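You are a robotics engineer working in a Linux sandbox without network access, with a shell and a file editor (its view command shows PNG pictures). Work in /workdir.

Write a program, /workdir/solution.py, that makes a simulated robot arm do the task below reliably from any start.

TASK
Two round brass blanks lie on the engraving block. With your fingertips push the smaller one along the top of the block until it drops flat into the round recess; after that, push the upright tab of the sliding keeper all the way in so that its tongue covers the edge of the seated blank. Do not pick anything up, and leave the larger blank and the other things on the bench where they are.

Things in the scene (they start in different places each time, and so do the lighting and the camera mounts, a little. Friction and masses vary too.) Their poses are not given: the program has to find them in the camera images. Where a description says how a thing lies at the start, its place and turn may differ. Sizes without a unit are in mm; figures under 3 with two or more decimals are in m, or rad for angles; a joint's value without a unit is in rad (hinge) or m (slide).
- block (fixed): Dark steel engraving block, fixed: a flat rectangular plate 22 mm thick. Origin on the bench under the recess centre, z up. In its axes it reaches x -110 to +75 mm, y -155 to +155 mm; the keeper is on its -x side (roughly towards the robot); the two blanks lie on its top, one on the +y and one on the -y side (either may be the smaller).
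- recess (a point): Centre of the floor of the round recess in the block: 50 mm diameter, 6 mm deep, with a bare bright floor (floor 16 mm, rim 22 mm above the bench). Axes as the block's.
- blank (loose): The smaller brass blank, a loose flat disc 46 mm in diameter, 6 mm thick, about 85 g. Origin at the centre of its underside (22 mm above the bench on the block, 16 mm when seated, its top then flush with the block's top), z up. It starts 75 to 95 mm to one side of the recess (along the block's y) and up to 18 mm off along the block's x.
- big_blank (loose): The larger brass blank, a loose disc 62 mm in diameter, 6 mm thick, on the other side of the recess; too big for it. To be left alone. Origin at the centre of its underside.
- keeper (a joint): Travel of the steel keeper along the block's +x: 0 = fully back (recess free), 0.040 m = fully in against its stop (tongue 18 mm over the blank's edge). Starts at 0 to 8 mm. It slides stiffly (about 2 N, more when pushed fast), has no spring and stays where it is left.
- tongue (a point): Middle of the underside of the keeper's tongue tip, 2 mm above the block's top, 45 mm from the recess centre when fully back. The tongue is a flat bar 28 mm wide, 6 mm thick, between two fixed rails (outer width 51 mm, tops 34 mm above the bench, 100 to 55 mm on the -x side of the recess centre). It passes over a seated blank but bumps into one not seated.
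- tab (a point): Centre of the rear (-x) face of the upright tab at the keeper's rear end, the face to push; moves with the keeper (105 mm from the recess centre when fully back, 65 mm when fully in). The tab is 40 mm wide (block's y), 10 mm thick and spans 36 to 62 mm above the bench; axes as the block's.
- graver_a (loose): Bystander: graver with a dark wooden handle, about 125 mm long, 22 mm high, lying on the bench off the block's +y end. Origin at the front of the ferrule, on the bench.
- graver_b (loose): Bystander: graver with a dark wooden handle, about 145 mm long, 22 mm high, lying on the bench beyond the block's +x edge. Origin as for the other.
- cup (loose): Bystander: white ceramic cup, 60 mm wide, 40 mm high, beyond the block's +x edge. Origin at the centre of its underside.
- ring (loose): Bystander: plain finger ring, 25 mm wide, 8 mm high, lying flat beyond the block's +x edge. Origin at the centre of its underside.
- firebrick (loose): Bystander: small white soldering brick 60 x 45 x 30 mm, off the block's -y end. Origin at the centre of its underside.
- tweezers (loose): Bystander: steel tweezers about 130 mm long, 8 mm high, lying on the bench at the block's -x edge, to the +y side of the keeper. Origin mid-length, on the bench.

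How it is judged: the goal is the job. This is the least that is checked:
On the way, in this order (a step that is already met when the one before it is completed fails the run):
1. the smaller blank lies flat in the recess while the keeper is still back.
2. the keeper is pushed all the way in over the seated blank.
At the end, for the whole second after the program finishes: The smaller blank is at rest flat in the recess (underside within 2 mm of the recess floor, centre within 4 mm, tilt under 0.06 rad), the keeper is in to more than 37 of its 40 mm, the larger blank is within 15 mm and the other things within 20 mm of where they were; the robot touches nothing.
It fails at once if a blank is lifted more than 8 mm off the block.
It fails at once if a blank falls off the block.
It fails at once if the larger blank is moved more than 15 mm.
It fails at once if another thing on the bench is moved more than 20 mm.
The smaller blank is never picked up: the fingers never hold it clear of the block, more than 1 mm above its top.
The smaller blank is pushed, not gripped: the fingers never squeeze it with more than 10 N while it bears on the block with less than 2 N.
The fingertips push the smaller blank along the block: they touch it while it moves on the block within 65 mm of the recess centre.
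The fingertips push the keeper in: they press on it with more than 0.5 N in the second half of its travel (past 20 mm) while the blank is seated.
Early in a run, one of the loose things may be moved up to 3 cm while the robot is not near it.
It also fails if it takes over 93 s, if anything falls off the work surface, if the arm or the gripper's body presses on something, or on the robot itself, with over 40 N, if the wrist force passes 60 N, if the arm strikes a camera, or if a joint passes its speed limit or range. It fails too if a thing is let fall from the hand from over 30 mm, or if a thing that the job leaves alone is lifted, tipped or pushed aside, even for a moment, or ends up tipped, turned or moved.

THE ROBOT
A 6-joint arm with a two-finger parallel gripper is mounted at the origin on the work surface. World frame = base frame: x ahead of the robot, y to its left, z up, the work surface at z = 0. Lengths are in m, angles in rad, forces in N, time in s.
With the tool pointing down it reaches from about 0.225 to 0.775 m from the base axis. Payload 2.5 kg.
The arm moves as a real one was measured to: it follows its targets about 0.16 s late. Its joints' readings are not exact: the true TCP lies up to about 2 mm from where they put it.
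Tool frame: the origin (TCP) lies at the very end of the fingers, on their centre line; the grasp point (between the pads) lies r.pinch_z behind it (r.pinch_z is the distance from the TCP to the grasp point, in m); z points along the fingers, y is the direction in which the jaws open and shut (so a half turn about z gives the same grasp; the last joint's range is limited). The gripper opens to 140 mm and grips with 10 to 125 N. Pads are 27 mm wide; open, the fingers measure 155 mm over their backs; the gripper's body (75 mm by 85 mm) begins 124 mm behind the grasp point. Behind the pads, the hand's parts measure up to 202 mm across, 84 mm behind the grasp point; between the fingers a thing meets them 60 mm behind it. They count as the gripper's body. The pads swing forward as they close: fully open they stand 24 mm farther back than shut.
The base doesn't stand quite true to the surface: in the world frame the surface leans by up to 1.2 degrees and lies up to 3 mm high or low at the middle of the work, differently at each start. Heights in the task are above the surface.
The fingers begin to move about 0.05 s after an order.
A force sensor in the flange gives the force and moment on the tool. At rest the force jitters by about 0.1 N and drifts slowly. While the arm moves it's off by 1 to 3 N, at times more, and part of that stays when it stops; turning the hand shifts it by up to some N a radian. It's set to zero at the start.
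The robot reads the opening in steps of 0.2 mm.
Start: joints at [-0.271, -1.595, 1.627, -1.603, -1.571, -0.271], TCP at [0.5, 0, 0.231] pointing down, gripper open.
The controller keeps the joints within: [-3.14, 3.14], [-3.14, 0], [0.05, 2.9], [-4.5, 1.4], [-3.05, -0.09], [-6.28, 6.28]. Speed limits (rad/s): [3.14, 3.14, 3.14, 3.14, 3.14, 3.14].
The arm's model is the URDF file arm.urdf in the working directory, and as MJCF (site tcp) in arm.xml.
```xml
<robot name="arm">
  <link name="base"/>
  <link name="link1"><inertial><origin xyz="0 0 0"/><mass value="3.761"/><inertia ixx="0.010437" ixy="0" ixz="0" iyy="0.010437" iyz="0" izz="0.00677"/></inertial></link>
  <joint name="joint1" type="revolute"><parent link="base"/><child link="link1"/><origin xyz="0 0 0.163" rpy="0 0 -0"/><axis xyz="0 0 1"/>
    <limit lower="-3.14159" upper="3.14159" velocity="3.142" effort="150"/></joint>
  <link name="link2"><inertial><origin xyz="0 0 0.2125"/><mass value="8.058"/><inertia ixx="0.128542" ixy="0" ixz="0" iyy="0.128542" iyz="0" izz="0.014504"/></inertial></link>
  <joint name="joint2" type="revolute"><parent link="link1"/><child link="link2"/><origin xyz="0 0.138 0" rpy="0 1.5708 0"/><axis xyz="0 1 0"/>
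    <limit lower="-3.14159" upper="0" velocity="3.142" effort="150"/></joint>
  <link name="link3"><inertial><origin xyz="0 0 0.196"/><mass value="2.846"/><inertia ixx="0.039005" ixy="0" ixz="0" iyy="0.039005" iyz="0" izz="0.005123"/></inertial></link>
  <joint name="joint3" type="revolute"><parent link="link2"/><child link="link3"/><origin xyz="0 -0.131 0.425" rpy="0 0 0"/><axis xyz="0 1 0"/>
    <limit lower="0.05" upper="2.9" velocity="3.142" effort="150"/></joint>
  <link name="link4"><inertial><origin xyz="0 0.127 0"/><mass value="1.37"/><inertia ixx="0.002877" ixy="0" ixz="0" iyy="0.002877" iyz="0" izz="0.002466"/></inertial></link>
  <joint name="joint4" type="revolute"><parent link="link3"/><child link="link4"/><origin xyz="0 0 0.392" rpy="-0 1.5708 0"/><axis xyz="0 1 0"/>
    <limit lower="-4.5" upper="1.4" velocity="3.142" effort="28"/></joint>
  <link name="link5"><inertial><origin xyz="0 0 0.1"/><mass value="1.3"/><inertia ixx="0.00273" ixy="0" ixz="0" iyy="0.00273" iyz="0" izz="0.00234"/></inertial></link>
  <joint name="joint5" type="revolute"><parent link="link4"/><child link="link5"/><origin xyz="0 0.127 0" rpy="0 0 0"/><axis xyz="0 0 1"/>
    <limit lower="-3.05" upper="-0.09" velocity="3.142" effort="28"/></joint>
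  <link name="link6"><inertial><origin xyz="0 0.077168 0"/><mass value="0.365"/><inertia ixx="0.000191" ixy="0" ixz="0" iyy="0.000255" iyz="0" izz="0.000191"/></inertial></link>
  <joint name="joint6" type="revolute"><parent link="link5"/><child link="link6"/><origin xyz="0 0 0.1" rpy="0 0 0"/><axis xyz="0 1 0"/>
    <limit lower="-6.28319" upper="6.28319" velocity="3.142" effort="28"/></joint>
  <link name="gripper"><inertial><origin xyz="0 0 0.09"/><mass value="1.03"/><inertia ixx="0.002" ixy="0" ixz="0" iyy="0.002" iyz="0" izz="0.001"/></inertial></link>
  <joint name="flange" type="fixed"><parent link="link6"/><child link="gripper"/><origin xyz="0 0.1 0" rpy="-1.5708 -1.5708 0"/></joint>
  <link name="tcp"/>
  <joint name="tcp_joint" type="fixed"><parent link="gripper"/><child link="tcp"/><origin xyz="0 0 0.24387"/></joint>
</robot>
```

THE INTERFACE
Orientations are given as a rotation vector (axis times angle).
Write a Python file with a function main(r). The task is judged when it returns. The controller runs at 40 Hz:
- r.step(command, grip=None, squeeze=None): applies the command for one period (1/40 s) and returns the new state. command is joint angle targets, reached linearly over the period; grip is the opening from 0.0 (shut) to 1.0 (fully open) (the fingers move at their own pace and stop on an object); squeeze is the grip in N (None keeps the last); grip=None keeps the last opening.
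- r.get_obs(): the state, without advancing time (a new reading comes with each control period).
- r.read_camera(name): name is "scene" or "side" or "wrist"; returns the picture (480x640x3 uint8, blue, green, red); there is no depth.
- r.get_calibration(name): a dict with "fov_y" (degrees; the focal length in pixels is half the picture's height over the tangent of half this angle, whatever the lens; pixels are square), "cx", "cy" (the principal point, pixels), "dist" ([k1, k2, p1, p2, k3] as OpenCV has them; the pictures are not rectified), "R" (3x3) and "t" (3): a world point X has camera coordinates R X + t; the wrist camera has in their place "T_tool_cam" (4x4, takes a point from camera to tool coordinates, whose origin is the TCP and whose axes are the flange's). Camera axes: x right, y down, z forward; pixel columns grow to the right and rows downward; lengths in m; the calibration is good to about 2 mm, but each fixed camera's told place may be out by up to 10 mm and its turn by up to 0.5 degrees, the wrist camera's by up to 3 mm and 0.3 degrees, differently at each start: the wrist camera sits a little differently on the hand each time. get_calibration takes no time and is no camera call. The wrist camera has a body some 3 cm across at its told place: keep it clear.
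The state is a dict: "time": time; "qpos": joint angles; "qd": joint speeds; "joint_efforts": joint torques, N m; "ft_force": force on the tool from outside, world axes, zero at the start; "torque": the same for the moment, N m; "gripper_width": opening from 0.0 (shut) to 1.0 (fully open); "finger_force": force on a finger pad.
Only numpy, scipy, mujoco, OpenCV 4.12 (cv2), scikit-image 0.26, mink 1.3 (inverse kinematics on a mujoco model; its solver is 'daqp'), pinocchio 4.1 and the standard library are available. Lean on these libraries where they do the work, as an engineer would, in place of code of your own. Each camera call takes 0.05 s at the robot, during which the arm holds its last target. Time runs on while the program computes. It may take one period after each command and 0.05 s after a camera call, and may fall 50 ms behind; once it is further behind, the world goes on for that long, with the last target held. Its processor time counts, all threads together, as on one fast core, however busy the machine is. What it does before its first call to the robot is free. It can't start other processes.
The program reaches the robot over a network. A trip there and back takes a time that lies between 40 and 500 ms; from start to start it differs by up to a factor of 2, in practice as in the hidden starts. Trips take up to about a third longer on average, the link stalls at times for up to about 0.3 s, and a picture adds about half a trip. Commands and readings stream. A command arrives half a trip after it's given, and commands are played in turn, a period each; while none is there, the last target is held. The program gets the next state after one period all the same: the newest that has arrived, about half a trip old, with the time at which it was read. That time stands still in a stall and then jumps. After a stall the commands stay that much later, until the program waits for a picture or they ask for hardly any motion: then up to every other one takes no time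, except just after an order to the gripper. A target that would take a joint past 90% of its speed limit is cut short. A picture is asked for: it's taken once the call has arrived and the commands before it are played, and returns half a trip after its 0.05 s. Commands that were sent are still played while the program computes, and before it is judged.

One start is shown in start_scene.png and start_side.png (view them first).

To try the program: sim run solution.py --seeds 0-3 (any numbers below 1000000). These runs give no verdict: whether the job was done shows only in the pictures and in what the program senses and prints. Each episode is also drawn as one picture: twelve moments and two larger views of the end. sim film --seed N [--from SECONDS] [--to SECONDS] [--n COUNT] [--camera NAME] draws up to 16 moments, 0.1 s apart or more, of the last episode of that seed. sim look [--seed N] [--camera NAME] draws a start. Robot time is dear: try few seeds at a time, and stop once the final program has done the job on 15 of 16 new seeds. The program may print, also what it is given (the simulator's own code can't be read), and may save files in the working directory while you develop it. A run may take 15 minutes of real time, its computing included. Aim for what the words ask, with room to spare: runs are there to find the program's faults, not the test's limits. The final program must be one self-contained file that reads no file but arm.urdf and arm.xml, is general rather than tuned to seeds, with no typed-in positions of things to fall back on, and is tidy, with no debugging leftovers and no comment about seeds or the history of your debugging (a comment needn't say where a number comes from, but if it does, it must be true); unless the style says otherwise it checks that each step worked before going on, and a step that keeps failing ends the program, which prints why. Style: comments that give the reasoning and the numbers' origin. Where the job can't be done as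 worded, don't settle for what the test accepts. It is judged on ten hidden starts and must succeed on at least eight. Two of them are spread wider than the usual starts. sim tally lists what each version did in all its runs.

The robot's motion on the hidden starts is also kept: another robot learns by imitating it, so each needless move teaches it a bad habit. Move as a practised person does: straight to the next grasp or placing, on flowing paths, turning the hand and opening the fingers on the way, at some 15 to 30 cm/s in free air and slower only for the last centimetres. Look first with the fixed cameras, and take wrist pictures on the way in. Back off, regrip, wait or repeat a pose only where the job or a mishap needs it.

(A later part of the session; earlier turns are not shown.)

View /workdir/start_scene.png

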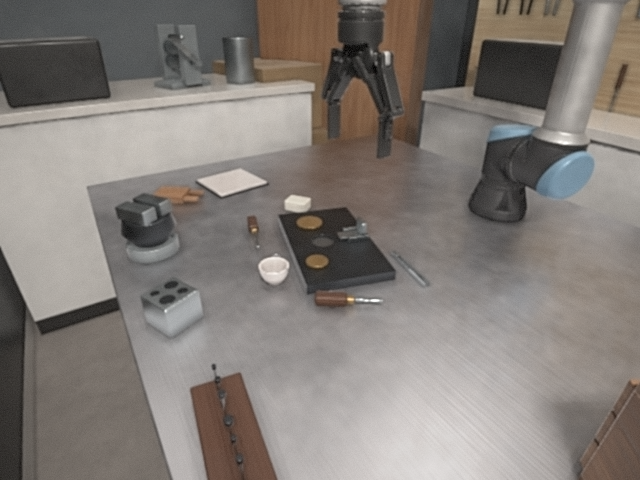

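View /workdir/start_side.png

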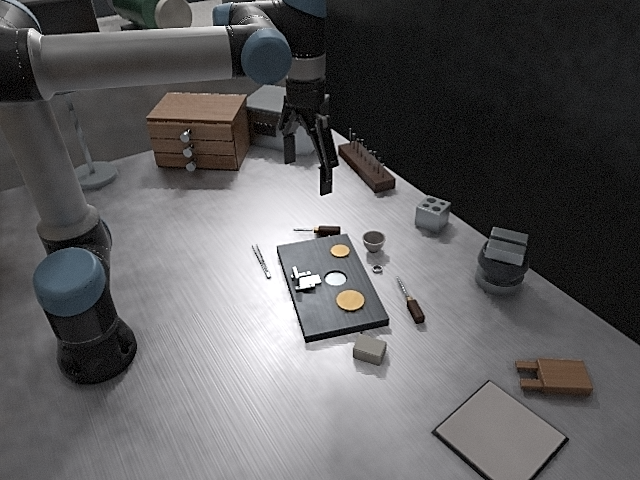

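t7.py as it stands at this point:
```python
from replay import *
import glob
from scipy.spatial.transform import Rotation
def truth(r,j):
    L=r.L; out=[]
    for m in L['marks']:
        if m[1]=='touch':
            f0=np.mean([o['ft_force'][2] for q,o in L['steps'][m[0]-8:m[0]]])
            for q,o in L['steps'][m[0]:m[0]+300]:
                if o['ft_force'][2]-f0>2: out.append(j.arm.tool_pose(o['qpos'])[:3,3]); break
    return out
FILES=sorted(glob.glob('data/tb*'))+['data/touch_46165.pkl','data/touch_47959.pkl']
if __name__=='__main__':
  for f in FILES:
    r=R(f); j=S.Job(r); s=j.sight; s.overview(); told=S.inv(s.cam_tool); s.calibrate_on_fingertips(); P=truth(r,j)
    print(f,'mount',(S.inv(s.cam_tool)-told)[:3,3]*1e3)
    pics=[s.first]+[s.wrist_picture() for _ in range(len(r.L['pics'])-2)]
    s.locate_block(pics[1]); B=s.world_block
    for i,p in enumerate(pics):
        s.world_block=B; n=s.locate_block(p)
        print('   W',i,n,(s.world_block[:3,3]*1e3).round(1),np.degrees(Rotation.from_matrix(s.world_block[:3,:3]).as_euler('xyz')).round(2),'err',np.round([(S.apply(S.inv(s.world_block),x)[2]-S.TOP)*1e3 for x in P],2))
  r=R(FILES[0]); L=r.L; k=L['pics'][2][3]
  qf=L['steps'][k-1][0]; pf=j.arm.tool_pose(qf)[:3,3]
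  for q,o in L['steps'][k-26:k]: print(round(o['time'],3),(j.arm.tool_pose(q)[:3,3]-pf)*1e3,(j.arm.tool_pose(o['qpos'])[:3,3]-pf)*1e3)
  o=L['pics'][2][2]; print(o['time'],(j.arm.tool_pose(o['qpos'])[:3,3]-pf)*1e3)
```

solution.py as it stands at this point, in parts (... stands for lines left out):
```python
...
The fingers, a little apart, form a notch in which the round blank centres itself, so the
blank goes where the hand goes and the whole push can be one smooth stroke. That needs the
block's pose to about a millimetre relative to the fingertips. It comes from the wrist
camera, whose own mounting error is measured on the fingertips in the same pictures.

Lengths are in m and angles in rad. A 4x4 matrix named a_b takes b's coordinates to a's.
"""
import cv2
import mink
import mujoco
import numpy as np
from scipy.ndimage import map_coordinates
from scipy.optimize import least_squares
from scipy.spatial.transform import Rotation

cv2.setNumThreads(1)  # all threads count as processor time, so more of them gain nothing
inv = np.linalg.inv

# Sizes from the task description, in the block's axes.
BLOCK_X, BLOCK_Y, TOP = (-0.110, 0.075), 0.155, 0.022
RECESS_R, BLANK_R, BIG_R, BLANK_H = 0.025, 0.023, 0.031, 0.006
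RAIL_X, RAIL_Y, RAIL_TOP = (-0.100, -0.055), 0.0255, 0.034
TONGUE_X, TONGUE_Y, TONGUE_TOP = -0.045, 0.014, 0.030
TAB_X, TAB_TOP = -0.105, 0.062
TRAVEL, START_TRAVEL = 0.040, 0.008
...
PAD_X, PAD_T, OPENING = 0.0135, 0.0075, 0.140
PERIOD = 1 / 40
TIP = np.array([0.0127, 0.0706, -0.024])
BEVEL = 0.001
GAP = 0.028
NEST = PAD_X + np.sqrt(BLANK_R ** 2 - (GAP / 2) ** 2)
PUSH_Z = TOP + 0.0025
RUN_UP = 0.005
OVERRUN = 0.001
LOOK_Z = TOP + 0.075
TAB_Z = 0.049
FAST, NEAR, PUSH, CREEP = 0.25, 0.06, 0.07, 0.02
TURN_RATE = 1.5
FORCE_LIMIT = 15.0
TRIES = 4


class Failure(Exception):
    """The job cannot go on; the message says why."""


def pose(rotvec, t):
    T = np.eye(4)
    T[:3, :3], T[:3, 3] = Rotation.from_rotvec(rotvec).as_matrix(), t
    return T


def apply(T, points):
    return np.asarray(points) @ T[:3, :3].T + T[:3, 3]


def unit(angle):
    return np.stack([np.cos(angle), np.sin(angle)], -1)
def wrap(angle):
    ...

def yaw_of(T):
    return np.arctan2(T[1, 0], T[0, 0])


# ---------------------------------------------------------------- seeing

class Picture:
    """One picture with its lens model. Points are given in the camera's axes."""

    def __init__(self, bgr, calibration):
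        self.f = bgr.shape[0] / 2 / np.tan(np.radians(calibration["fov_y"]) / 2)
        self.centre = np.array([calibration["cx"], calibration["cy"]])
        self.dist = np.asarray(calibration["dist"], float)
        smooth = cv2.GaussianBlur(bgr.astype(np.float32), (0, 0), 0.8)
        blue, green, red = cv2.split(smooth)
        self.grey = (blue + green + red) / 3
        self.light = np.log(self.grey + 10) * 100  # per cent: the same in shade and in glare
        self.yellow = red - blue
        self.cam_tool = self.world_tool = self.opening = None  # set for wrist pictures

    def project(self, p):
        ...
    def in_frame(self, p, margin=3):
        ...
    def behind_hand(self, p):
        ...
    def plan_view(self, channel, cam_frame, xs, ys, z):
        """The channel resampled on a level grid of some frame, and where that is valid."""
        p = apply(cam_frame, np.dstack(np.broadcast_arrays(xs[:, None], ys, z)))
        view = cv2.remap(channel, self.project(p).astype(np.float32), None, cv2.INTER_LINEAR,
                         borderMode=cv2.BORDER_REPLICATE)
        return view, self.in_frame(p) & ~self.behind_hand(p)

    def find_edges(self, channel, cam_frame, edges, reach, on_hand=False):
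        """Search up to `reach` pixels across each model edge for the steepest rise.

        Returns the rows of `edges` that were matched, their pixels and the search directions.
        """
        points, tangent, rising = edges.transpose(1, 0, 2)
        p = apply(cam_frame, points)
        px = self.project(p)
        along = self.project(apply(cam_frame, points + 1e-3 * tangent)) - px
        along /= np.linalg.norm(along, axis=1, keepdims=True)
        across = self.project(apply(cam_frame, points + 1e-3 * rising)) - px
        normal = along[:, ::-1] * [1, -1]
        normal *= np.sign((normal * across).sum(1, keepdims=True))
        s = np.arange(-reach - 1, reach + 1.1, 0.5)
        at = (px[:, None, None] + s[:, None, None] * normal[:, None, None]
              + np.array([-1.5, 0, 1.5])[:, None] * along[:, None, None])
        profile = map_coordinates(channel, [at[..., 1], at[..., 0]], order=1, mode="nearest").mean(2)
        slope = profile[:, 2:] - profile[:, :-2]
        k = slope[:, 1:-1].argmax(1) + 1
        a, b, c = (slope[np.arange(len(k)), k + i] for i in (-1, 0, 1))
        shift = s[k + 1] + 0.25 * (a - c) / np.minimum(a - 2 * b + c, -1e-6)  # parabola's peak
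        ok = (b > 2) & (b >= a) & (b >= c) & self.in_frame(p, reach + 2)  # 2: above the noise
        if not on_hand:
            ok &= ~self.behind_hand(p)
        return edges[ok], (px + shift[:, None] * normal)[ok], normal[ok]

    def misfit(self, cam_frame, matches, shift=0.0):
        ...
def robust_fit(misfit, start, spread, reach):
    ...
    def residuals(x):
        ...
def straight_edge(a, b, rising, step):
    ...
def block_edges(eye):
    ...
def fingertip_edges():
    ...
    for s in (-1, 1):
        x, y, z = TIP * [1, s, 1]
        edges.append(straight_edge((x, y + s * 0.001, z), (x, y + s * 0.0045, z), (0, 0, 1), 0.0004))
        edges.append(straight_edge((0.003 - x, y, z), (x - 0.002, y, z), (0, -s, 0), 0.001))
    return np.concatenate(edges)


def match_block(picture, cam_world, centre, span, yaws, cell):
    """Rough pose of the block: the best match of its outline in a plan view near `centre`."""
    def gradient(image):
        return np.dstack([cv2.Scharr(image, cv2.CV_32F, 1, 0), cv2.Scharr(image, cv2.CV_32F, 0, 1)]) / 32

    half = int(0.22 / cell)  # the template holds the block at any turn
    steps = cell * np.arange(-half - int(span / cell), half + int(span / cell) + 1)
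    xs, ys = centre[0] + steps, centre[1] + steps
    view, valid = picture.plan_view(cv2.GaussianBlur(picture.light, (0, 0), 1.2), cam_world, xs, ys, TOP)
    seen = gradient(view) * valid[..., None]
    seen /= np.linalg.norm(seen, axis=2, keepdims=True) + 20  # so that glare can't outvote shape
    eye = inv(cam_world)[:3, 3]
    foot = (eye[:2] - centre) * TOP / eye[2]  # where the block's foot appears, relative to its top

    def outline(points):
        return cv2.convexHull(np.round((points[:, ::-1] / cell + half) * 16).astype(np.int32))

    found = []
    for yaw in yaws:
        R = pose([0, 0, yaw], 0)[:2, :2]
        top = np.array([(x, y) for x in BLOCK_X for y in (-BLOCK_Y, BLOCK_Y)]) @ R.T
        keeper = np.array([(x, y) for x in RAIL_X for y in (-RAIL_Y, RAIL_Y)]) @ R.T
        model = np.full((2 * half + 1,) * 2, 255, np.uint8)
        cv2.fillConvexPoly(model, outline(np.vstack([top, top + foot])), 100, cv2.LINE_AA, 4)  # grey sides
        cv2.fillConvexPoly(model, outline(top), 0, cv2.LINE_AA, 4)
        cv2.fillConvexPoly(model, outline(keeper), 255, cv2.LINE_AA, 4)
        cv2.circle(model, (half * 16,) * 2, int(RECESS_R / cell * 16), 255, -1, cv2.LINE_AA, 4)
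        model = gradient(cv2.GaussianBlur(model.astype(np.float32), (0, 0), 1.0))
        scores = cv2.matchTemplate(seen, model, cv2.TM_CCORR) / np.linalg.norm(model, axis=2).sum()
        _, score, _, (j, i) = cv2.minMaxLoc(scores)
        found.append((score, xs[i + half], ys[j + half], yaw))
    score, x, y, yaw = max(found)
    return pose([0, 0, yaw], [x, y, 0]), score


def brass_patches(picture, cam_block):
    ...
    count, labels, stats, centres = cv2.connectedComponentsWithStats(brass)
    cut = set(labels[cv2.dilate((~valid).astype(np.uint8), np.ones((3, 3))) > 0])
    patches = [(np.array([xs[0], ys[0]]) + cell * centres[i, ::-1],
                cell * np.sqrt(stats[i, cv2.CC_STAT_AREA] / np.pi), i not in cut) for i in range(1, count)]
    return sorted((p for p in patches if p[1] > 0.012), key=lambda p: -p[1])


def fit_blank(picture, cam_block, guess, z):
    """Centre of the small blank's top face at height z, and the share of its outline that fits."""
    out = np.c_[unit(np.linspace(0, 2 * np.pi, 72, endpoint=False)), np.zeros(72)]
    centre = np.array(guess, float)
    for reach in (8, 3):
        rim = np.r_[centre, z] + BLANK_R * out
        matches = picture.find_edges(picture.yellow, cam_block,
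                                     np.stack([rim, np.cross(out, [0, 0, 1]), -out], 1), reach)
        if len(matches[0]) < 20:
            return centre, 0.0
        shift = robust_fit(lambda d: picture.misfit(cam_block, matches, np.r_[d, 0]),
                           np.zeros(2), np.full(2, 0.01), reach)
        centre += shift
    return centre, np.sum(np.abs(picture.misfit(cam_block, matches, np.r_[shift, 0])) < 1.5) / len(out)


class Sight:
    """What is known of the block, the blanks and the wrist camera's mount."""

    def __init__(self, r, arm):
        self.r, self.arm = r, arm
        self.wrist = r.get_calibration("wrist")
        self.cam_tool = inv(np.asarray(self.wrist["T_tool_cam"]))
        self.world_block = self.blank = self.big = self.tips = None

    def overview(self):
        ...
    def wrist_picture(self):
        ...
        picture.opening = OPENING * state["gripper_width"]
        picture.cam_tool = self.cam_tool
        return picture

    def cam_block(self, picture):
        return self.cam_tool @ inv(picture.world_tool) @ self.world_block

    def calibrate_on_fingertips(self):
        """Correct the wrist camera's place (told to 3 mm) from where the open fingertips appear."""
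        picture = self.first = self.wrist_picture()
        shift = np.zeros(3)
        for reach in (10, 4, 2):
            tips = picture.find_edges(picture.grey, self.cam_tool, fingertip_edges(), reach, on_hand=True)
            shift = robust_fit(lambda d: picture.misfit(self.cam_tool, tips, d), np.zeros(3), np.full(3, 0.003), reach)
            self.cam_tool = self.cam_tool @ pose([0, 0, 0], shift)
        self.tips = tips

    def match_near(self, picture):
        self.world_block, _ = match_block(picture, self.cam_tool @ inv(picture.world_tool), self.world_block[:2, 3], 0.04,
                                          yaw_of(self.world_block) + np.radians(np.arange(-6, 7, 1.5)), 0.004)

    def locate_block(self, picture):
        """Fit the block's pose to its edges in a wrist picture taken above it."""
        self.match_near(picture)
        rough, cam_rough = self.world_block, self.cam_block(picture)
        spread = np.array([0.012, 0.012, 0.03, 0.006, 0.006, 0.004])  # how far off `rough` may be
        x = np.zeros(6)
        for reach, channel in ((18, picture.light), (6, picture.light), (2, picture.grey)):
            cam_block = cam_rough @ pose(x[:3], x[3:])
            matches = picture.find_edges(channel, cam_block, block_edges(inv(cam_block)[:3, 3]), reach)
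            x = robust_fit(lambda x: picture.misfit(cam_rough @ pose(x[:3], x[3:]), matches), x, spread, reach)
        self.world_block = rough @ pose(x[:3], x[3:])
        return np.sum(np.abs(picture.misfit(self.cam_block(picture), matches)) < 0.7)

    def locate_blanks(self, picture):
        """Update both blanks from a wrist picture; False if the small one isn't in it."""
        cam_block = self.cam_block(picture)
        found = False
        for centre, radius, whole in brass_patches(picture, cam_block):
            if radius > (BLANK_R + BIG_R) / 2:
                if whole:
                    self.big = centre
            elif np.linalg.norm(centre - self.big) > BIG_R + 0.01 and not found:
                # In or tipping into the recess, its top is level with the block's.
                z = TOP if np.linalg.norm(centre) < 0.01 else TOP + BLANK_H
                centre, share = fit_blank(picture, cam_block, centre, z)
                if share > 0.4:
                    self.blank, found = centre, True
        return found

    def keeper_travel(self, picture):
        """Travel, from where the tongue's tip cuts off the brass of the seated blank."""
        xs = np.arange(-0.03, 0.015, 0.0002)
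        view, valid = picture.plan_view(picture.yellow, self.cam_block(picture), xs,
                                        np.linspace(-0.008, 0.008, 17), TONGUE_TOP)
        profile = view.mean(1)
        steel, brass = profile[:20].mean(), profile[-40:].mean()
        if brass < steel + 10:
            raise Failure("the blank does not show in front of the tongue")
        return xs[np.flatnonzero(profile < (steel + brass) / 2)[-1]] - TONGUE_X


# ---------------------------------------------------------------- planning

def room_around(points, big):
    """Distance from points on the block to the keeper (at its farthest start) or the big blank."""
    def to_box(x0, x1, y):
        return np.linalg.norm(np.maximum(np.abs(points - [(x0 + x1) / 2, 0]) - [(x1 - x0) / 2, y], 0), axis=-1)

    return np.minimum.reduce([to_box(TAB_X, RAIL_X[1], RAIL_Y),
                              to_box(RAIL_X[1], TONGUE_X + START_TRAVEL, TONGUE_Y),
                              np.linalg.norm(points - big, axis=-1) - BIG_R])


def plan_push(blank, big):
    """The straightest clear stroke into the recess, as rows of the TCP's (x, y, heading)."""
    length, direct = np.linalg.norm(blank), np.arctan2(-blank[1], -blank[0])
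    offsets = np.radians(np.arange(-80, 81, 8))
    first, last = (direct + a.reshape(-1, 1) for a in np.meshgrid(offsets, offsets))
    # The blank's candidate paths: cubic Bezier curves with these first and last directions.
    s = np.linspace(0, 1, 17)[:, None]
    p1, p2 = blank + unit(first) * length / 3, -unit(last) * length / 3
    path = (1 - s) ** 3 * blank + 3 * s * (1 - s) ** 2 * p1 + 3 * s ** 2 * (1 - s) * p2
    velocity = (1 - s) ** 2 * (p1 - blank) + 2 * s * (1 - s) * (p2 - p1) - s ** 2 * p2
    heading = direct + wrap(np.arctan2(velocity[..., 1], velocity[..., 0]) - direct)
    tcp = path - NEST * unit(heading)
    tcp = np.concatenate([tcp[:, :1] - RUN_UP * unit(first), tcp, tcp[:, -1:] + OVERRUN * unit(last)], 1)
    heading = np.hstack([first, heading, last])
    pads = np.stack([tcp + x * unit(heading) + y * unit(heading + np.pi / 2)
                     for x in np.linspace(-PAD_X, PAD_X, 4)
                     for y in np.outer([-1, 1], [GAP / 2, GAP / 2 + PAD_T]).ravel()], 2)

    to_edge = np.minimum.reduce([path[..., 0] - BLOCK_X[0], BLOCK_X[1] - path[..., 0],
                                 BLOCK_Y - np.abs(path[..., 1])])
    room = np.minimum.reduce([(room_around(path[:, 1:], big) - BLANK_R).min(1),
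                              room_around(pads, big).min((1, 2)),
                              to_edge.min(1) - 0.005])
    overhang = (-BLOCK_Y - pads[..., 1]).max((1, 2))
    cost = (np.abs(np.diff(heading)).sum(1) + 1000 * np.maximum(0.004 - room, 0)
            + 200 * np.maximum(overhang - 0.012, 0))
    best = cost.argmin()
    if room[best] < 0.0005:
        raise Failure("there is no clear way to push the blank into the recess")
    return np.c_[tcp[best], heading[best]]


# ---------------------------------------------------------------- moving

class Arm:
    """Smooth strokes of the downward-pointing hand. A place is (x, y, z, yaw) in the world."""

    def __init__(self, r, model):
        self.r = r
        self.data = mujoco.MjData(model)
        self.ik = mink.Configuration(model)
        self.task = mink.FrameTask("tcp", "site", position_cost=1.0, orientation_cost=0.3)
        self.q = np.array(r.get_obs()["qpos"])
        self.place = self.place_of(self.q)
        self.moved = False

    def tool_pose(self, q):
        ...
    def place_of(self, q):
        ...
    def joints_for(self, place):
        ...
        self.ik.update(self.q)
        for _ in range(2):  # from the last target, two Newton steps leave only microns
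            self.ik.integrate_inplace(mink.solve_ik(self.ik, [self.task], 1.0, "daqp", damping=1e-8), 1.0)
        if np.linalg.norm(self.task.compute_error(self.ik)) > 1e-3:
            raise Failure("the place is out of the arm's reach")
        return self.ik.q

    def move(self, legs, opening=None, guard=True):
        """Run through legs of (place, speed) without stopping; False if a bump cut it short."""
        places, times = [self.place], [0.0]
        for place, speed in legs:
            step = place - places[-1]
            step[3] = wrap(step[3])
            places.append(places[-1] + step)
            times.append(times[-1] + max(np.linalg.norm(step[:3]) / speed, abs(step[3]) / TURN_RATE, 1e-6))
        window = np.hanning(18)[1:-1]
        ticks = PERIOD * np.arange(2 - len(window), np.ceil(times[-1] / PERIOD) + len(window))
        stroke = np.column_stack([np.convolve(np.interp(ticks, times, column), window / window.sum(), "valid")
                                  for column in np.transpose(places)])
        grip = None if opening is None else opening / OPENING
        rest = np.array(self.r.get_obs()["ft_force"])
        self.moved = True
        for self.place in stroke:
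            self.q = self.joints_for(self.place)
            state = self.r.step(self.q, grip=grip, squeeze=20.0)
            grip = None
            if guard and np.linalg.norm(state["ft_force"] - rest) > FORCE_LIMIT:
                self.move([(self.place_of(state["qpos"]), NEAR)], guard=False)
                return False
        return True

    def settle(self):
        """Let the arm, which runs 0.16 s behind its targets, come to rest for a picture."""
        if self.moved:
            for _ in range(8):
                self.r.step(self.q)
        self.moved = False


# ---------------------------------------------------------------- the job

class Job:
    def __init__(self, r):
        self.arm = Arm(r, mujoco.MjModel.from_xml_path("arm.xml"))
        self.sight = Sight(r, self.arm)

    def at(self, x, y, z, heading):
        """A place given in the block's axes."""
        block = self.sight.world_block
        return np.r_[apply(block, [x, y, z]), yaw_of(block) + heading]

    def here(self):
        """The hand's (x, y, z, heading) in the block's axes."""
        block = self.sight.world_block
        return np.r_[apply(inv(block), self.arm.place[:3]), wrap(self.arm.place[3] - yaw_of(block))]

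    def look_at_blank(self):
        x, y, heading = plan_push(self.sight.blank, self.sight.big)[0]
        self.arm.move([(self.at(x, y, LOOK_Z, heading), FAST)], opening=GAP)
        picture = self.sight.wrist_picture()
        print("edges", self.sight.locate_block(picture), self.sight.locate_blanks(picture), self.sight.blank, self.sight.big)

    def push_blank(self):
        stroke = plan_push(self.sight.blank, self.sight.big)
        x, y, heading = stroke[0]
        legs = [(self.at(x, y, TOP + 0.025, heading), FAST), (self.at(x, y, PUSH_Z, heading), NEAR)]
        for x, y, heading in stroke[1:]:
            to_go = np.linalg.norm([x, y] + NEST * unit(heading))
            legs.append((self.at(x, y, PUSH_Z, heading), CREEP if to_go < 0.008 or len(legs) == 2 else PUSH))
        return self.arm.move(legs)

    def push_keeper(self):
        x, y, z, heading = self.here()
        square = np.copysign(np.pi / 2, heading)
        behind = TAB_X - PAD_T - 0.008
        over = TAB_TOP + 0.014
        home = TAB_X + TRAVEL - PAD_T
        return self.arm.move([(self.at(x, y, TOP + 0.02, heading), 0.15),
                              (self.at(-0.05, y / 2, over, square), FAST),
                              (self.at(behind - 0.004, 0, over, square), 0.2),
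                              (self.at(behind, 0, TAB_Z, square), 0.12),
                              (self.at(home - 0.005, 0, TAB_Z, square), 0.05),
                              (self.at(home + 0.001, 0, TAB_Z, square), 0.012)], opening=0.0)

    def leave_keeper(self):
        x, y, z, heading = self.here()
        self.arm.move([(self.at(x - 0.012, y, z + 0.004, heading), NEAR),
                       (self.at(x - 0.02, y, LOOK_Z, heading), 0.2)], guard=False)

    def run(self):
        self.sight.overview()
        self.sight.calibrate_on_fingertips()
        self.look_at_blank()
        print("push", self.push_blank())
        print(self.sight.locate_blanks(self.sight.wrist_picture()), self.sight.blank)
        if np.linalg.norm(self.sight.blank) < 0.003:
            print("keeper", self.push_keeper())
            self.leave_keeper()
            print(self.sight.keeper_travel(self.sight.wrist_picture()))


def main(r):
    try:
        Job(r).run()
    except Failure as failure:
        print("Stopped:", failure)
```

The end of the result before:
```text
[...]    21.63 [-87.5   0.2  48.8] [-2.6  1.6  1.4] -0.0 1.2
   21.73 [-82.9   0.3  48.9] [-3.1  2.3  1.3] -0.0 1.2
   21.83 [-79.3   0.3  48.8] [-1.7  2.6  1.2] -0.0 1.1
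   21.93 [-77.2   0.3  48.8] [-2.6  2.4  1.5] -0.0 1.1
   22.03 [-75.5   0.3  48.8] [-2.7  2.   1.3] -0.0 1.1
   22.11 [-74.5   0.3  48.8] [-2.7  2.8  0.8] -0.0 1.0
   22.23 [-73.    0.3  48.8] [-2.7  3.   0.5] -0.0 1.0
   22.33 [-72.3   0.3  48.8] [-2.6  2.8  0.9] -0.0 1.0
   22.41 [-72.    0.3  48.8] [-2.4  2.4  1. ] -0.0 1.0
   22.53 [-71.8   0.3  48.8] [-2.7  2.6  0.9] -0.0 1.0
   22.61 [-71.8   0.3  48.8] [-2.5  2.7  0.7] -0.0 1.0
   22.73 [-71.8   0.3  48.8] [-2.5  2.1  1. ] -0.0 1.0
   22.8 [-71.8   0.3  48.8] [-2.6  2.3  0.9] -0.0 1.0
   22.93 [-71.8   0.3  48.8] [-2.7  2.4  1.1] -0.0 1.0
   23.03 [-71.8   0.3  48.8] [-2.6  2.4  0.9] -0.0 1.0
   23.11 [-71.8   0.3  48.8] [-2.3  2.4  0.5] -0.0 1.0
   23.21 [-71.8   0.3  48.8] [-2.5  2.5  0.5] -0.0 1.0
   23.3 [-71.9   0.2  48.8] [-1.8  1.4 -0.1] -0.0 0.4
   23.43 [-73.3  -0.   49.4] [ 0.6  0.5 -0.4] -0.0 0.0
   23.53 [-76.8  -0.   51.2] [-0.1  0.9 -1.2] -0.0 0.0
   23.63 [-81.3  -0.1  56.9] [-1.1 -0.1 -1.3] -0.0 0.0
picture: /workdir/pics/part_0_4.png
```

```bash
cd /workdir; cp solution.py old1.py; python3 - <<'EOF'
s=open('solution.py').read()
def rep(a,b):
    global s
    assert s.count(a)==1,a
    s=s.replace(a,b)
def between(a,b,new):
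    global s
    i=s.index(a); j=s.index(b,i) if b else len(s); s=s[:i]+new+s[j:]

between("TIP = np","class Failure",'''# Measured in wrist pictures: the front inner corner of an open pad's end in the tool's axes
# (a little short of the nominal pad), and the bevel on the block's two long edges.
TIP = np.array([0.0127, 0.0706, -0.024])
BEVEL = 0.0012

# With this gap the pads meet the blank 37 degrees either side of its rear, which steers it
# firmly, and the fingers (43 mm over their backs) fit in the lane that the blank clears.
GAP = 0.028
NEST = PAD_X + np.sqrt(BLANK_R ** 2 - (GAP / 2) ** 2)  # from the TCP to the nested blank's centre
PUSH_Z = TOP + 0.0024  # clear of the block yet well below the top of the 6 mm blank
RUN_UP = 0.004         # the fingers land this far behind the blank
OVERRUN = 0.0005       # the blank drops some 2 mm before the centre, so little is needed
LOOK_Z = TOP + 0.075   # above everything, with both long edges of the block in view
TAB_Z = 0.049          # half way up the tab

FAST, LANDING, PUSH, GENTLE = 0.25, 0.06, 0.07, 0.025  # m/s
TURN_RATE = 1.6        # rad/s, half of the last joint's limit
BUMP = 12.0            # N; pushing takes up to 4 N and the sensor errs by 3 N in motion
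TRIES = 4


''')

between("    def find_edges","def match_block",'''    def find_edge(self, channel, cam_frame, edge, reach, on_hand=False):
        """Search up to `reach` pixels across a model edge for the channel's steepest rise.

        An edge is rows of (point, tangent, direction of the rise) in some frame.
        """
        points, tangent, rising = edge.transpose(1, 0, 2)
        p = apply(cam_frame, points)
        px = self.project(p)
        along = self.project(apply(cam_frame, points + 1e-3 * tangent)) - px
        along /= np.linalg.norm(along, axis=1, keepdims=True)
        across = self.project(apply(cam_frame, points + 1e-3 * rising)) - px
        normal = along[:, ::-1] * [1, -1]
        normal *= np.sign((normal * across).sum(1, keepdims=True))
        s = np.arange(-reach - 1, reach + 1.1, 0.5)
        profile = sample(channel, px[:, None, None] + s[:, None, None] * normal[:, None, None]
                         + np.array([-1.5, 0, 1.5])[:, None] * along[:, None, None]).mean(2)
        slope = profile[:, 2:] - profile[:, :-2]
        k = slope[:, 1:-1].argmax(1) + 1
        a, b, c = (slope[np.arange(len(k)), k + i] for i in (-1, 0, 1))
        shift = s[k + 1] + 0.25 * (a - c) / np.minimum(a - 2 * b + c, -1e-6)  # parabola's peak
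        ok = (b > 2) & (b >= a) & (b >= c) & self.in_frame(p, reach + 2)  # 2: above the noise
        if not on_hand:
            ok &= ~self.behind_hand(p)
        return Match(points[ok], (px + shift[:, None] * normal)[ok], normal[ok])

    def misfit(self, cam_frame, match):
        """Pixels by which each model point lies off the edge that was found for it."""
        return ((self.project(apply(cam_frame, match.points)) - match.pixels) * match.normals).sum(1)

    def fit_pose(self, cam_frame, model, spread, passes, on_hand=False):
        """Move a frame until its model edges lie on the picture's, ignoring stray matches.

        `model` lists the edges to be seen from an eye point, `spread` is how far the frame's
        three turns and three shifts may be off, `passes` holds (channel, reach) from wide to narrow.
        """
        x = np.zeros(6)
        for channel, reach in passes:
            now = cam_frame @ nudge(x * spread)
            match = self.find_edge(channel, now, np.concatenate(model(inv(now)[:3, 3])), reach, on_hand)

            def residuals(x):
                # Cauchy loss, written out because least_squares' own would weaken the prior too.
                e = self.misfit(cam_frame @ nudge(x * spread), match) / (reach / 5)
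                return np.r_[np.sign(e) * np.sqrt(np.log1p(e * e)), x]

            x = least_squares(residuals, x, method="lm", ftol=1e-3).x
        return cam_frame @ nudge(x * spread)

    def straight_lines(self, cam_frame, edges, on_hand=False):
        """For each straight model edge in view, the matches that lie on one line."""
        lines = []
        for edge in edges:
            match = self.find_edge(self.grey, cam_frame, edge, 3, on_hand)
            if len(match.points) < 6:
                continue
            along, off = match.points @ edge[0, 1], self.misfit(cam_frame, match)
            slope, intercept = siegelslopes(off, along)
            ok = np.abs(off - slope * along - intercept) < 0.45
            if ok.sum() >= 6:
                lines.append(Match(*(column[ok] for column in match)))
        return lines

    def allow_for_bevel(self, line):
        """A long edge's bevel is mostly dark, and the rise is at its foot. Where it catches
        the light it shows as a bright ridge, and the rise is at its top instead."""
        x = line.points[:, 0]
        if not np.isin(x, BLOCK_X).all():
            return line
        top, inner, outer, bench = (sample(self.grey, line.pixels + d * line.normals)
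                                    for d in (-4.5, -1.8, 1.3, 3.5))  # the bevel is 2 pixels wide
        if np.median(outer - bench) < max(np.median(top - inner), 0):
            return line
        return line._replace(points=line.points + BEVEL * np.array([-np.sign(x[0]), 0, 1]))


def straight_edge(a, b, rising, step):
    a, b = np.array(a, float), np.array(b, float)
    length = np.linalg.norm(b - a)
    points = np.linspace(a, b, int(length / step) + 1)
    return np.stack(np.broadcast_arrays(points, (b - a) / length, np.array(rising, float)), 1)


def block_edges(eye):
    """The top edges of the block, rails and tongue that are outlines as seen from `eye`.

    An edge whose side face shows is left out: that face mirrors the bench and confuses it.
    The ends are trimmed to keep clear of corners and of the tab.
    """
    (x0, x1), trim = BLOCK_X, 0.005
    edges = []
    for x, s in ((x0, -1), (x1, 1)):
        if s * (eye[0] - x) < 0:
            z = TOP - BEVEL
            edges.append(straight_edge((x, trim - BLOCK_Y, z), (x, BLOCK_Y - trim, z), (s, 0, 0), 0.004))
        for y, xa, xb, z, rising, step in (
                (BLOCK_Y, x0 + trim, x1 - trim, TOP, s, 0.003),
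                (RAIL_Y, RAIL_X[0] + 0.015, RAIL_X[1] - 0.002, RAIL_TOP, -s, 0.0015),
                (TONGUE_Y, RAIL_X[1] + 0.002, TONGUE_X - 0.001, TONGUE_TOP, -s, 0.001)):
            if s * eye[1] < y:
                edges.append(straight_edge((xa, s * y, z), (xb, s * y, z), (0, rising, 0), step))
    return edges


def fingertip_edges(eye=None):
    """The front and inner edges of the open pads' ends, in the tool's axes."""
    edges = []
    for s in (-1, 1):
        x, y, z = TIP * [1, s, 1]
        edges.append(straight_edge((x, y + s * 0.001, z), (x, y + s * 0.0045, z), (0, 0, 1), 0.0004))
        edges.append(straight_edge((0.003 - x, y, z), (x - 0.002, y, z), (0, -s, 0), 0.001))
    return edges


def blank_edges(eye=None):
    """The outline of the small blank's top face, about its centre."""
    out = np.c_[unit(np.linspace(0, 2 * np.pi, 72, endpoint=False)), np.zeros(72)]
    return [np.stack([BLANK_R * out, np.cross(out, [0, 0, 1]), -out], 1)]


''')
rep('''def apply(T''','''def nudge(x):
    """The pose given by a rotation vector and a shift in one array."""
    return pose(x[:3], x[3:6])


def apply(T''')
rep('''class Picture:''','''Match = namedtuple("Match", "points pixels normals")  # model points, where found, search directions


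def sample(channel, pixels):
    return map_coordinates(channel, [pixels[..., 1], pixels[..., 0]], order=1, mode="nearest")


class Picture:''')
rep("import cv2\n","from collections import namedtuple\n\nimport cv2\n")
rep("import Rotation\n","import Rotation\nfrom scipy.stats import siegelslopes\n")
rep("self.cam_tool = self.world_tool = self.opening = None  # set for wrist pictures","self.cam_tool = self.world_tool = self.opening = None  # set for wrist pictures\n        self.lines = []  # the block's edges, once matched")

between("def fit_blank","class Sight","")
rep('''        self.cam_tool = inv(np.asarray(self.wrist["T_tool_cam"]))
        self.world_block = self.blank = self.big = self.tips = None
''','''        self.cam_tool = self.told_cam_tool = inv(np.asarray(self.wrist["T_tool_cam"]))
        self.world_block = None
        self.blank = self.big = None  # centres in the block's axes
        self.seated = False
        self.first, self.tips = None, []  # the first wrist picture and the fingertips in it
        self.recent = []  # the last wrist pictures in which the block was measured
''')
between("    def calibrate_on_fingertips","    def keeper_travel",'''    def calibrate_on_fingertips(self):
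        """Correct the wrist camera's place (told to 3 mm) from where the open fingertips appear."""
        picture = self.first = self.wrist_picture()
        self.cam_tool = picture.fit_pose(self.cam_tool, fingertip_edges, np.repeat([0, 0.003], 3),
                                         [(picture.grey, reach) for reach in (10, 4, 2)], on_hand=True)
        self.tips = picture.straight_lines(self.cam_tool, fingertip_edges(), on_hand=True)

    def trace_block(self, picture, spread, reaches):
        """Match the block's edges in a picture; returns its pose by that picture alone."""
        passes = [(picture.light, reach) for reach in reaches] + [(picture.grey, 2)]
        cam_block = picture.fit_pose(self.cam_block(picture), block_edges, np.array(spread), passes)
        lines = picture.straight_lines(cam_block, block_edges(inv(cam_block)[:3, 3]))
        picture.lines = [picture.allow_for_bevel(line) for line in lines]
        return picture.world_tool @ inv(self.cam_tool) @ cam_block

    def measure_block(self, picture):
        """Update the block's pose from a new wrist picture; False if the fit can't be trusted."""
        near = [0.005] * 3 + [0.002] * 3
        if self.recent:
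            self.trace_block(picture, near, [6])
        else:
            # The span and the turns cover the fixed camera's errors.
            self.world_block, _ = match_block(picture, self.cam_tool @ inv(picture.world_tool),
                                              self.world_block[:2, 3], 0.056,
                                              yaw_of(self.world_block) + np.radians(np.arange(-6, 7, 1.5)), 0.004)
            self.world_block = self.trace_block(picture, [0.012, 0.012, 0.03, 0.006, 0.006, 0.004], [18, 6])
            self.trace_block(self.first, near, [6])
        pictures = [self.first] + self.recent[-1:] + [picture]
        world_block, cam_tool, error = self.adjust(pictures)

        # Size, and so distance, needs both long edges; the place along them needs a cross edge.
        # The bench leans by up to 0.021 rad and lies within about 8 mm of z = 0 under the block.
        long_edges = sum(np.ptp(line.points[:, 0]) == 0 for line in picture.lines)
        print("  fit", [len(l.points) for l in self.first.lines], [len(l.points) for l in picture.lines], "%.2f" % error, world_block[:3, 3], world_block[:2, 2], yaw_of(world_block))
        if (long_edges < 2 or len(picture.lines) < 3 or error > 0.6
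                or np.linalg.norm(world_block[:2, 2]) > 0.04 or abs(world_block[2, 3]) > 0.012):
            return False
        self.world_block, self.cam_tool, self.recent = world_block, cam_tool, pictures[1:]
        return True

    def adjust(self, pictures):
        """Fit the block's pose and the camera's mount to all the lines of several pictures.

        The hand is turned between them, which tells the mount's error from the block's place.
        Returns both poses and the largest misfit of a line in the last picture, in pixels.
        """
        # How far each may be off: the block; the mount (as described); and the arm's reading for
        # each earlier picture relative to the last, since the error of its readings changes with pose.
        spread = np.r_[[0.02] * 3, [0.01] * 3, [0.003] * 6, ([0.001] * 3 + [0.0006] * 3) * (len(pictures) - 1)]

        def poses(x):
            block, mount, *slips = map(nudge, (x * spread).reshape(-1, 6))
            return self.world_block @ block, self.told_cam_tool @ mount, slips + [np.eye(4)]

        def weighed(e):
            # Each point errs by about 0.3 pixels, and a line as a whole by as much again (lighting).
            return (e - e.mean() * (1 - 1 / np.sqrt(1 + len(e)))) / 0.3

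        def misfits(x):
            world_block, cam_tool, slips = poses(x)
            lines = [self.first.misfit(cam_tool, line) for line in self.tips]
            for picture, slip in zip(pictures, slips):
                cam_block = cam_tool @ slip @ inv(picture.world_tool) @ world_block
                lines += [picture.misfit(cam_block, line) for line in picture.lines]
            return lines

        x = least_squares(lambda x: np.concatenate([x, *map(weighed, misfits(x))]),
                          np.zeros(len(spread)), method="lm", ftol=1e-3).x
        last = misfits(x)[::-1][:len(pictures[-1].lines)]
        return *poses(x)[:2], max((np.sqrt(np.mean(e * e)) for e in last), default=np.inf)

    def measure_blanks(self, picture):
        """Update both blanks from a wrist picture; False if the small one isn't in it."""
        cam_block = self.cam_block(picture)
        found = []
        for centre, radius, whole in brass_patches(picture, cam_block):
            if radius > (BLANK_R + BIG_R) / 2:
                if whole:
                    self.big = centre
                continue
            # It tips once its centre is within 10 mm of the recess's: only then is its height or tilt in doubt.
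            tipping = np.linalg.norm(centre) < 0.012
            start = pose([0, 0, 0], [*centre, TOP if tipping else TOP + BLANK_H])
            spread = np.array([0.2, 0.2, 0, 0.01, 0.01, 0.005] if tipping else [0, 0, 0, 0.01, 0.01, 0])
            cam_blank = picture.fit_pose(cam_block @ start, blank_edges, spread,
                                         [(picture.yellow, 8), (picture.yellow, 3)])
            rim = blank_edges()[0]
            off = picture.misfit(cam_blank, picture.find_edge(picture.yellow, cam_blank, rim, 3))
            found.append((np.sum(np.abs(off) < 1.5) / len(rim), inv(cam_block) @ cam_blank))
        share, block_blank = max(found, key=lambda f: f[0], default=(0, None))
        if share < 0.5:  # a part of the big blank's outline fits far less of the circle
            return False
        print("  blank", "%.2f" % share, block_blank[:3, 3], block_blank[:2, 2])
        self.blank = block_blank[:2, 3]
        self.seated = np.linalg.norm(self.blank) < 0.003
        return True

''')

between("    def move(self","    def settle",'''    def move(self, legs, opening=None, until=None):
        """Run through legs of (place, speed) in one stroke, or until `until(state)` holds.

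        Returns the state at which that cut it short, else None.
        """
        places, times = [self.place], [0.0]
        for place, speed in legs:
            step = place - places[-1]
            step[3] = wrap(step[3])
            places.append(places[-1] + step)
            times.append(times[-1] + max(np.linalg.norm(step[:3]) / speed, abs(step[3]) / TURN_RATE, 1e-6))
        # Averaging over 0.4 s rounds the corners and eases every start, stop and change of speed.
        window = np.hanning(18)[1:-1]
        ticks = PERIOD * np.arange(2 - len(window), np.ceil(times[-1] / PERIOD) + len(window))
        stroke = np.column_stack([np.convolve(np.interp(ticks, times, column), window / window.sum(), "valid")
                                  for column in np.transpose(places)])
        grip = None if opening is None else opening / OPENING
        self.moved = True
        for self.place in stroke:
            self.q = self.joints_for(self.place)
            state = self.r.step(self.q, grip=grip, squeeze=20.0)
            grip = None
            if until and until(state):
                return state
        return None

    def bump_test(self):
        """A test for `move`: has the force risen well above what it is now?"""
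        rest = np.array(self.r.get_obs()["ft_force"])
        return lambda state: np.linalg.norm(state["ft_force"] - rest) > BUMP

''')
rep("            for _ in range(8):","            for _ in range(11):")
rep("        self.data = mujoco.MjData(model)\n","")
rep("    def __init__(self, r, model):\n        self.r = r\n        self.ik = mink.Configuration(model)","    def __init__(self, r, model):\n        self.r = r\n        self.ik = mink.Configuration(model)")

between("class Job:",None,'''class Job:
    def __init__(self, r):
        self.arm = Arm(r, mujoco.MjModel.from_xml_path("arm.xml"))
        self.sight = Sight(r, self.arm)
        self.push_z = PUSH_Z

    def at(self, x, y, z, heading):
        """A place given in the block's axes."""
        block = self.sight.world_block
        return np.r_[apply(block, [x, y, z]), yaw_of(block) + heading]

    def in_block(self, place):
        """A place as (x, y, z, heading) in the block's axes."""
        block = self.sight.world_block
        return np.r_[apply(inv(block), place[:3]), wrap(place[3] - yaw_of(block))]

    def rise(self, z):
        """The leg that takes the fingers straight up to z, if they are lower."""
        x, y, now, heading = self.in_block(self.arm.place)
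        return [(self.at(x, y, z, heading), 0.15)] if now < z else []

    def look_on_the_way_in(self):
        """Stop above and behind the blank, facing the recess, and measure the block and the blank."""
        for extra in (0, 0.04, 0.08):  # if that fails, a higher view holds more of the block
            x, y, heading = plan_push(self.sight.blank, self.sight.big)[0]
            # Far enough back for the block's end to show beside the fingers: it fixes the block's lean.
            back = np.clip(0.12 - abs(y), 0, 0.05)
            x, y = [x, y] - back * unit(heading)
            z = LOOK_Z + extra
            legs = [(self.at(x, y, z, heading), 0.08)]
            if self.arm.place[2] > z + 0.03:  # end slowly, the turn done, so the arm is soon at rest
                legs.insert(0, (self.at(x, y, z + 0.015, heading), FAST))
            self.arm.move(self.rise(TAB_TOP + 0.01) + legs, opening=GAP)
            picture = self.sight.wrist_picture()
            if self.sight.measure_block(picture) and self.sight.measure_blanks(picture):
                return
        raise Failure("the wrist camera cannot make out the block and the small blank")

    def push_blank(self):
        """Land behind the blank and push it to the recess; False if the fingers bumped into something."""
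        stroke = plan_push(self.sight.blank, self.sight.big)
        x, y, heading = stroke[0]
        legs = [(self.at(x, y, TOP + 0.022, heading), FAST), (self.at(x, y, self.push_z, heading), LANDING)]
        for i, (x, y, heading) in enumerate(stroke[1:]):
            # Gently on meeting the blank, and while it tips in.
            gently = i == 0 or np.linalg.norm([x, y] + NEST * unit(heading)) < 0.008
            legs.append((self.at(x, y, self.push_z, heading), GENTLE if gently else PUSH))
        bump = self.arm.move(legs, until=self.arm.bump_test())
        if bump:
            # The targets have run on meanwhile: go back to where the hand was held up, then up.
            held = self.arm.place_of(bump["qpos"])
            self.arm.move([(held, FAST), (held + [0, 0, 0.02, 0], 0.15)])
            if abs(self.in_block(held)[2] - self.push_z) < 0.003 and bump["ft_force"][2] > BUMP / 2:
                self.push_z += 0.0015  # it was the block's top
        return not bump

    def seat_blank(self):
        sight = self.sight
        self.look_on_the_way_in()
        for _ in range(TRIES):
            start = sight.blank
            if self.push_blank():
                picture = sight.wrist_picture()
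                sight.measure_block(picture)
                if sight.measure_blanks(picture) and sight.seated:
                    return
            print("The blank is not seated yet; looking again.")
            bumped = self.in_block(self.arm.place)[2] > TOP + 0.01
            self.look_on_the_way_in()
            if sight.seated:
                return
            if not bumped and np.linalg.norm(sight.blank - start) < 0.002:
                self.push_z -= 0.0015  # the fingers passed over it
        raise Failure(f"the blank is not flat in the recess after {TRIES} pushes")

    def push_keeper(self):
        """Arc over the tab and push it to its stop with the back of the shut fingertips."""
        x, y, _, heading = self.in_block(self.arm.place)
        square = np.copysign(np.pi / 2, heading)  # the hand faces nearly this way already
        behind, home, over = TAB_X - PAD_T - 0.007, TAB_X - PAD_T + TRAVEL, TAB_TOP + 0.014
        legs = self.rise(TOP + 0.02)
        if x > -0.05:
            legs.append((self.at(-0.05, y / 2, over, square), FAST))
        # The force is heard of over half a second late and the stop takes some 15 N a mm,
        # hence the crawl at the very end.
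        legs += [(self.at(behind - 0.004, 0, over, square), 0.2),
                 (self.at(behind, 0, TAB_Z, square), 0.12),
                 (self.at(home - 0.004, 0, TAB_Z, square), 0.05),
                 (self.at(home - 0.0003, 0, TAB_Z, square), 0.015),
                 (self.at(home + 0.003, 0, TAB_Z, square), 0.002)]
        bumped = self.arm.bump_test()

        def stopped(state):
            # A pad reads about 1.2 N while the keeper slides.
            near = self.in_block(self.arm.place_of(state["qpos"]))[0] > home - 0.004
            return bumped(state) or (near and state["finger_force"] > 2.5)

        state = self.arm.move(legs, opening=0.0, until=stopped)
        if state: print("  stop", self.in_block(self.arm.place_of(state["qpos"]))[0] - home, self.in_block(self.arm.place)[0] - home)
        x, y, z, heading = self.in_block(self.arm.place_of(state["qpos"]) if state else self.arm.place)
        self.arm.move([(self.at(x - 0.01, y, z + 0.004, heading), LANDING),
                       (self.at(x - 0.02, y, LOOK_Z - 0.01, heading), 0.2)])

    def close_keeper(self):
        for _ in range(TRIES):
            self.push_keeper()
            travel = self.sight.keeper_travel(self.sight.wrist_picture())
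            if travel > TRAVEL - 0.0015:  # the picture tells it to about a millimetre
                return travel
            print(f"The keeper is only {travel * 1000:.1f} mm in.")
        raise Failure(f"the keeper is not at its stop after {TRIES} pushes")

    def run(self):
        self.sight.overview()
        self.sight.calibrate_on_fingertips()
        self.seat_blank()
        travel = self.close_keeper()
        print(f"Done: blank seated {np.linalg.norm(self.sight.blank) * 1000:.1f} mm off centre, "
              f"keeper {travel * 1000:.1f} mm in.")


def main(r):
    try:
        Job(r).run()
    except Failure as failure:
        print("Stopped:", failure)
''')
open('solution.py','w').write(s)
EOF
cat > t12.py <<'EOF'
from t7 import *
import time
for f in FILES:
    r=R(f); j=S.Job(r); s=j.sight; s.overview(); s.calibrate_on_fingertips(); P=truth(r,j); print(f,[len(l.points) for l in s.tips])
    for i in (2,3):
        t=time.process_time()
        p=s.wrist_picture()
        if i==2: k=r.L['pics'][2][3]; q=r.L['steps']; p.world_tool=j.arm.tool_pose(q[k-1][0]-(q[k-25][0]-q[k-26][0])/.025*.0035)
        print('  ',s.measure_block(p),s.measure_blanks(p),np.round([(S.apply(S.inv(s.world_block),x)[2]-S.TOP)*1e3 for x in P],2),round(time.process_time()-t,2))
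    if len(r.L['pics'])>4: print(s.keeper_travel(s.wrist_picture()))
EOF
python3 t12.py
```

```text
data/tb_43518.pkl [9, 21, 9, 21]
  fit [41, 21, 75, 15, 19, 7] [36, 26, 36, 7] 0.49 [0.5614 0.1111 0.0022] [0.0142 0.0053] -0.3034804013652881
  blank 0.97 [-0.0163 -0.093   0.028 ] [-0.  0.]
   True True [-0.84 -0.61] 0.12
  fit [41, 21, 75, 15, 19, 7] [19, 7, 7, 40] 0.21 [0.5607 0.1128 0.0024] [0.0142 0.0038] -0.3029924673995237
  blank 0.81 [-0.0007  0.      0.0163] [-0.02    0.0008]
   True True [-0.91 -0.82] 0.1
0.038999999999999854
data/tb_45193.pkl [9, 20, 9, 21]
  fit [19, 7] [38, 19, 49, 19, 7] 1.22 [ 0.6402  0.1817 -0.0042] [0.0147 0.0051] 0.301437589188741
  blank 1.00 [-0.0074 -0.0682  0.028 ] [0. 0.]
   False True [1.58 1.73] 0.11
  fit [] [6, 18, 40] 0.13 [ 0.6355  0.1951 -0.002 ] [0.005  0.0107] 0.30000769175611824
  blank 0.86 [ 0.0017 -0.0123  0.0177] [ 0.0387 -0.0546]
   True True [-1.91 -1.03] 0.1
0.03599999999999987
data/tb_45684.pkl [9, 21, 9, 21]
  fit [51, 65, 19, 7] [42, 16, 7, 44, 19, 7] 0.72 [0.5752 0.1234 0.0009] [0.0024 0.0177] -0.29751744642454564
  blank 0.79 [0.0044 0.0425 0.028 ] [ 0. -0.]
   False True [-2.45 -2.27] 0.14
  fit [50, 32, 66, 19, 7] [31, 36, 19, 7] 0.46 [0.575  0.1217 0.0013] [0.0362 0.0083] -0.29766017726621946
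  blank 0.82 [-0.0006  0.0013  0.0174] [ 0.011  -0.0033]
   True True [-1.19 -1.48] 0.14
0.035399999999999876
data/tb_45886.pkl [17, 9, 21]
  fit [35, 59, 76, 52, 19, 7] [49, 19, 7, 19, 48] 0.68 [ 0.541   0.094  -0.0021] [0.0135 0.0059] 0.1870384526163706
  blank 1.00 [-0.0699  0.0841  0.028 ] [-0.  0.]
   False True [1.73 1.82] 0.13
  fit [34, 75, 7] [31, 40] 0.11 [ 0.5416  0.0977 -0.0006] [0.0108 0.0019] 0.1868752258179338
  blank 0.85 [ 0.0014 -0.0083  0.0165] [ 0.0244 -0.014 ]
   False True [-0.48 -1.13] 0.12
data/tb_49793.pkl [9, 20, 9, 21]
  fit [67, 27, 19, 7] [30, 40, 51] 0.19 [0.6075 0.1392 0.0006] [-0.0076 -0.0155] -0.16328532697237744
  blank 0.94 [0.0303 0.1176 0.028 ] [-0. -0.]
   True True [-0.64 -0.15] 0.11
  fit [67, 27, 19, 7] [36, 37, 19, 7] 0.14 [0.6079 0.1383 0.0005] [-0.0057 -0.0145] -0.16256451236731126
  blank 0.79 [0.0008 0.0014 0.0169] [-0.0065 -0.018 ]
   True True [-0.32 -0.05] 0.09
0.03839999999999986
data/touch_46165.pkl [9, 21, 9, 21]
  fit [52, 58, 19, 7, 65, 54] [43, 59, 10, 7] 0.34 [ 0.5741 -0.0797  0.0015] [-0.004  -0.0087] -0.3507215869561102
  blank 1.00 [-0.0736 -0.1151  0.028 ] [-0.  0.]
   True True [-0.33 -0.75] 0.11
  fit [52, 58, 19, 7, 65, 54] [26, 48, 9] 0.12 [ 0.5736 -0.0793  0.0017] [-0.0028 -0.0088] -0.3511166097589252
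  blank 0.74 [-0.0737 -0.1156  0.028 ] [0. 0.]
   True True [-0.65 -0.94] 0.09
data/touch_47959.pkl [9, 18, 9, 21]
  fit [74, 53, 19, 44, 50, 19, 7] [37, 14, 19, 47, 19, 7] 0.30 [ 0.5935 -0.0004 -0.0014] [ 0.0004 -0.0108] -0.29967748760151847
  blank 0.79 [-0.0187 -0.0877  0.028 ] [ 0. -0.]
   True True [-0.76 -0.38] 0.13
  fit [74, 53, 19, 44, 50, 19, 7] [26, 11, 36, 7] 0.62 [ 0.5936 -0.0006 -0.002 ] [ 0.0022 -0.0111] -0.2988925824676244
  blank 0.78 [-0.0183 -0.0877  0.028 ] [-0. -0.]
   False True [-0.76 -0.38] 0.11
```

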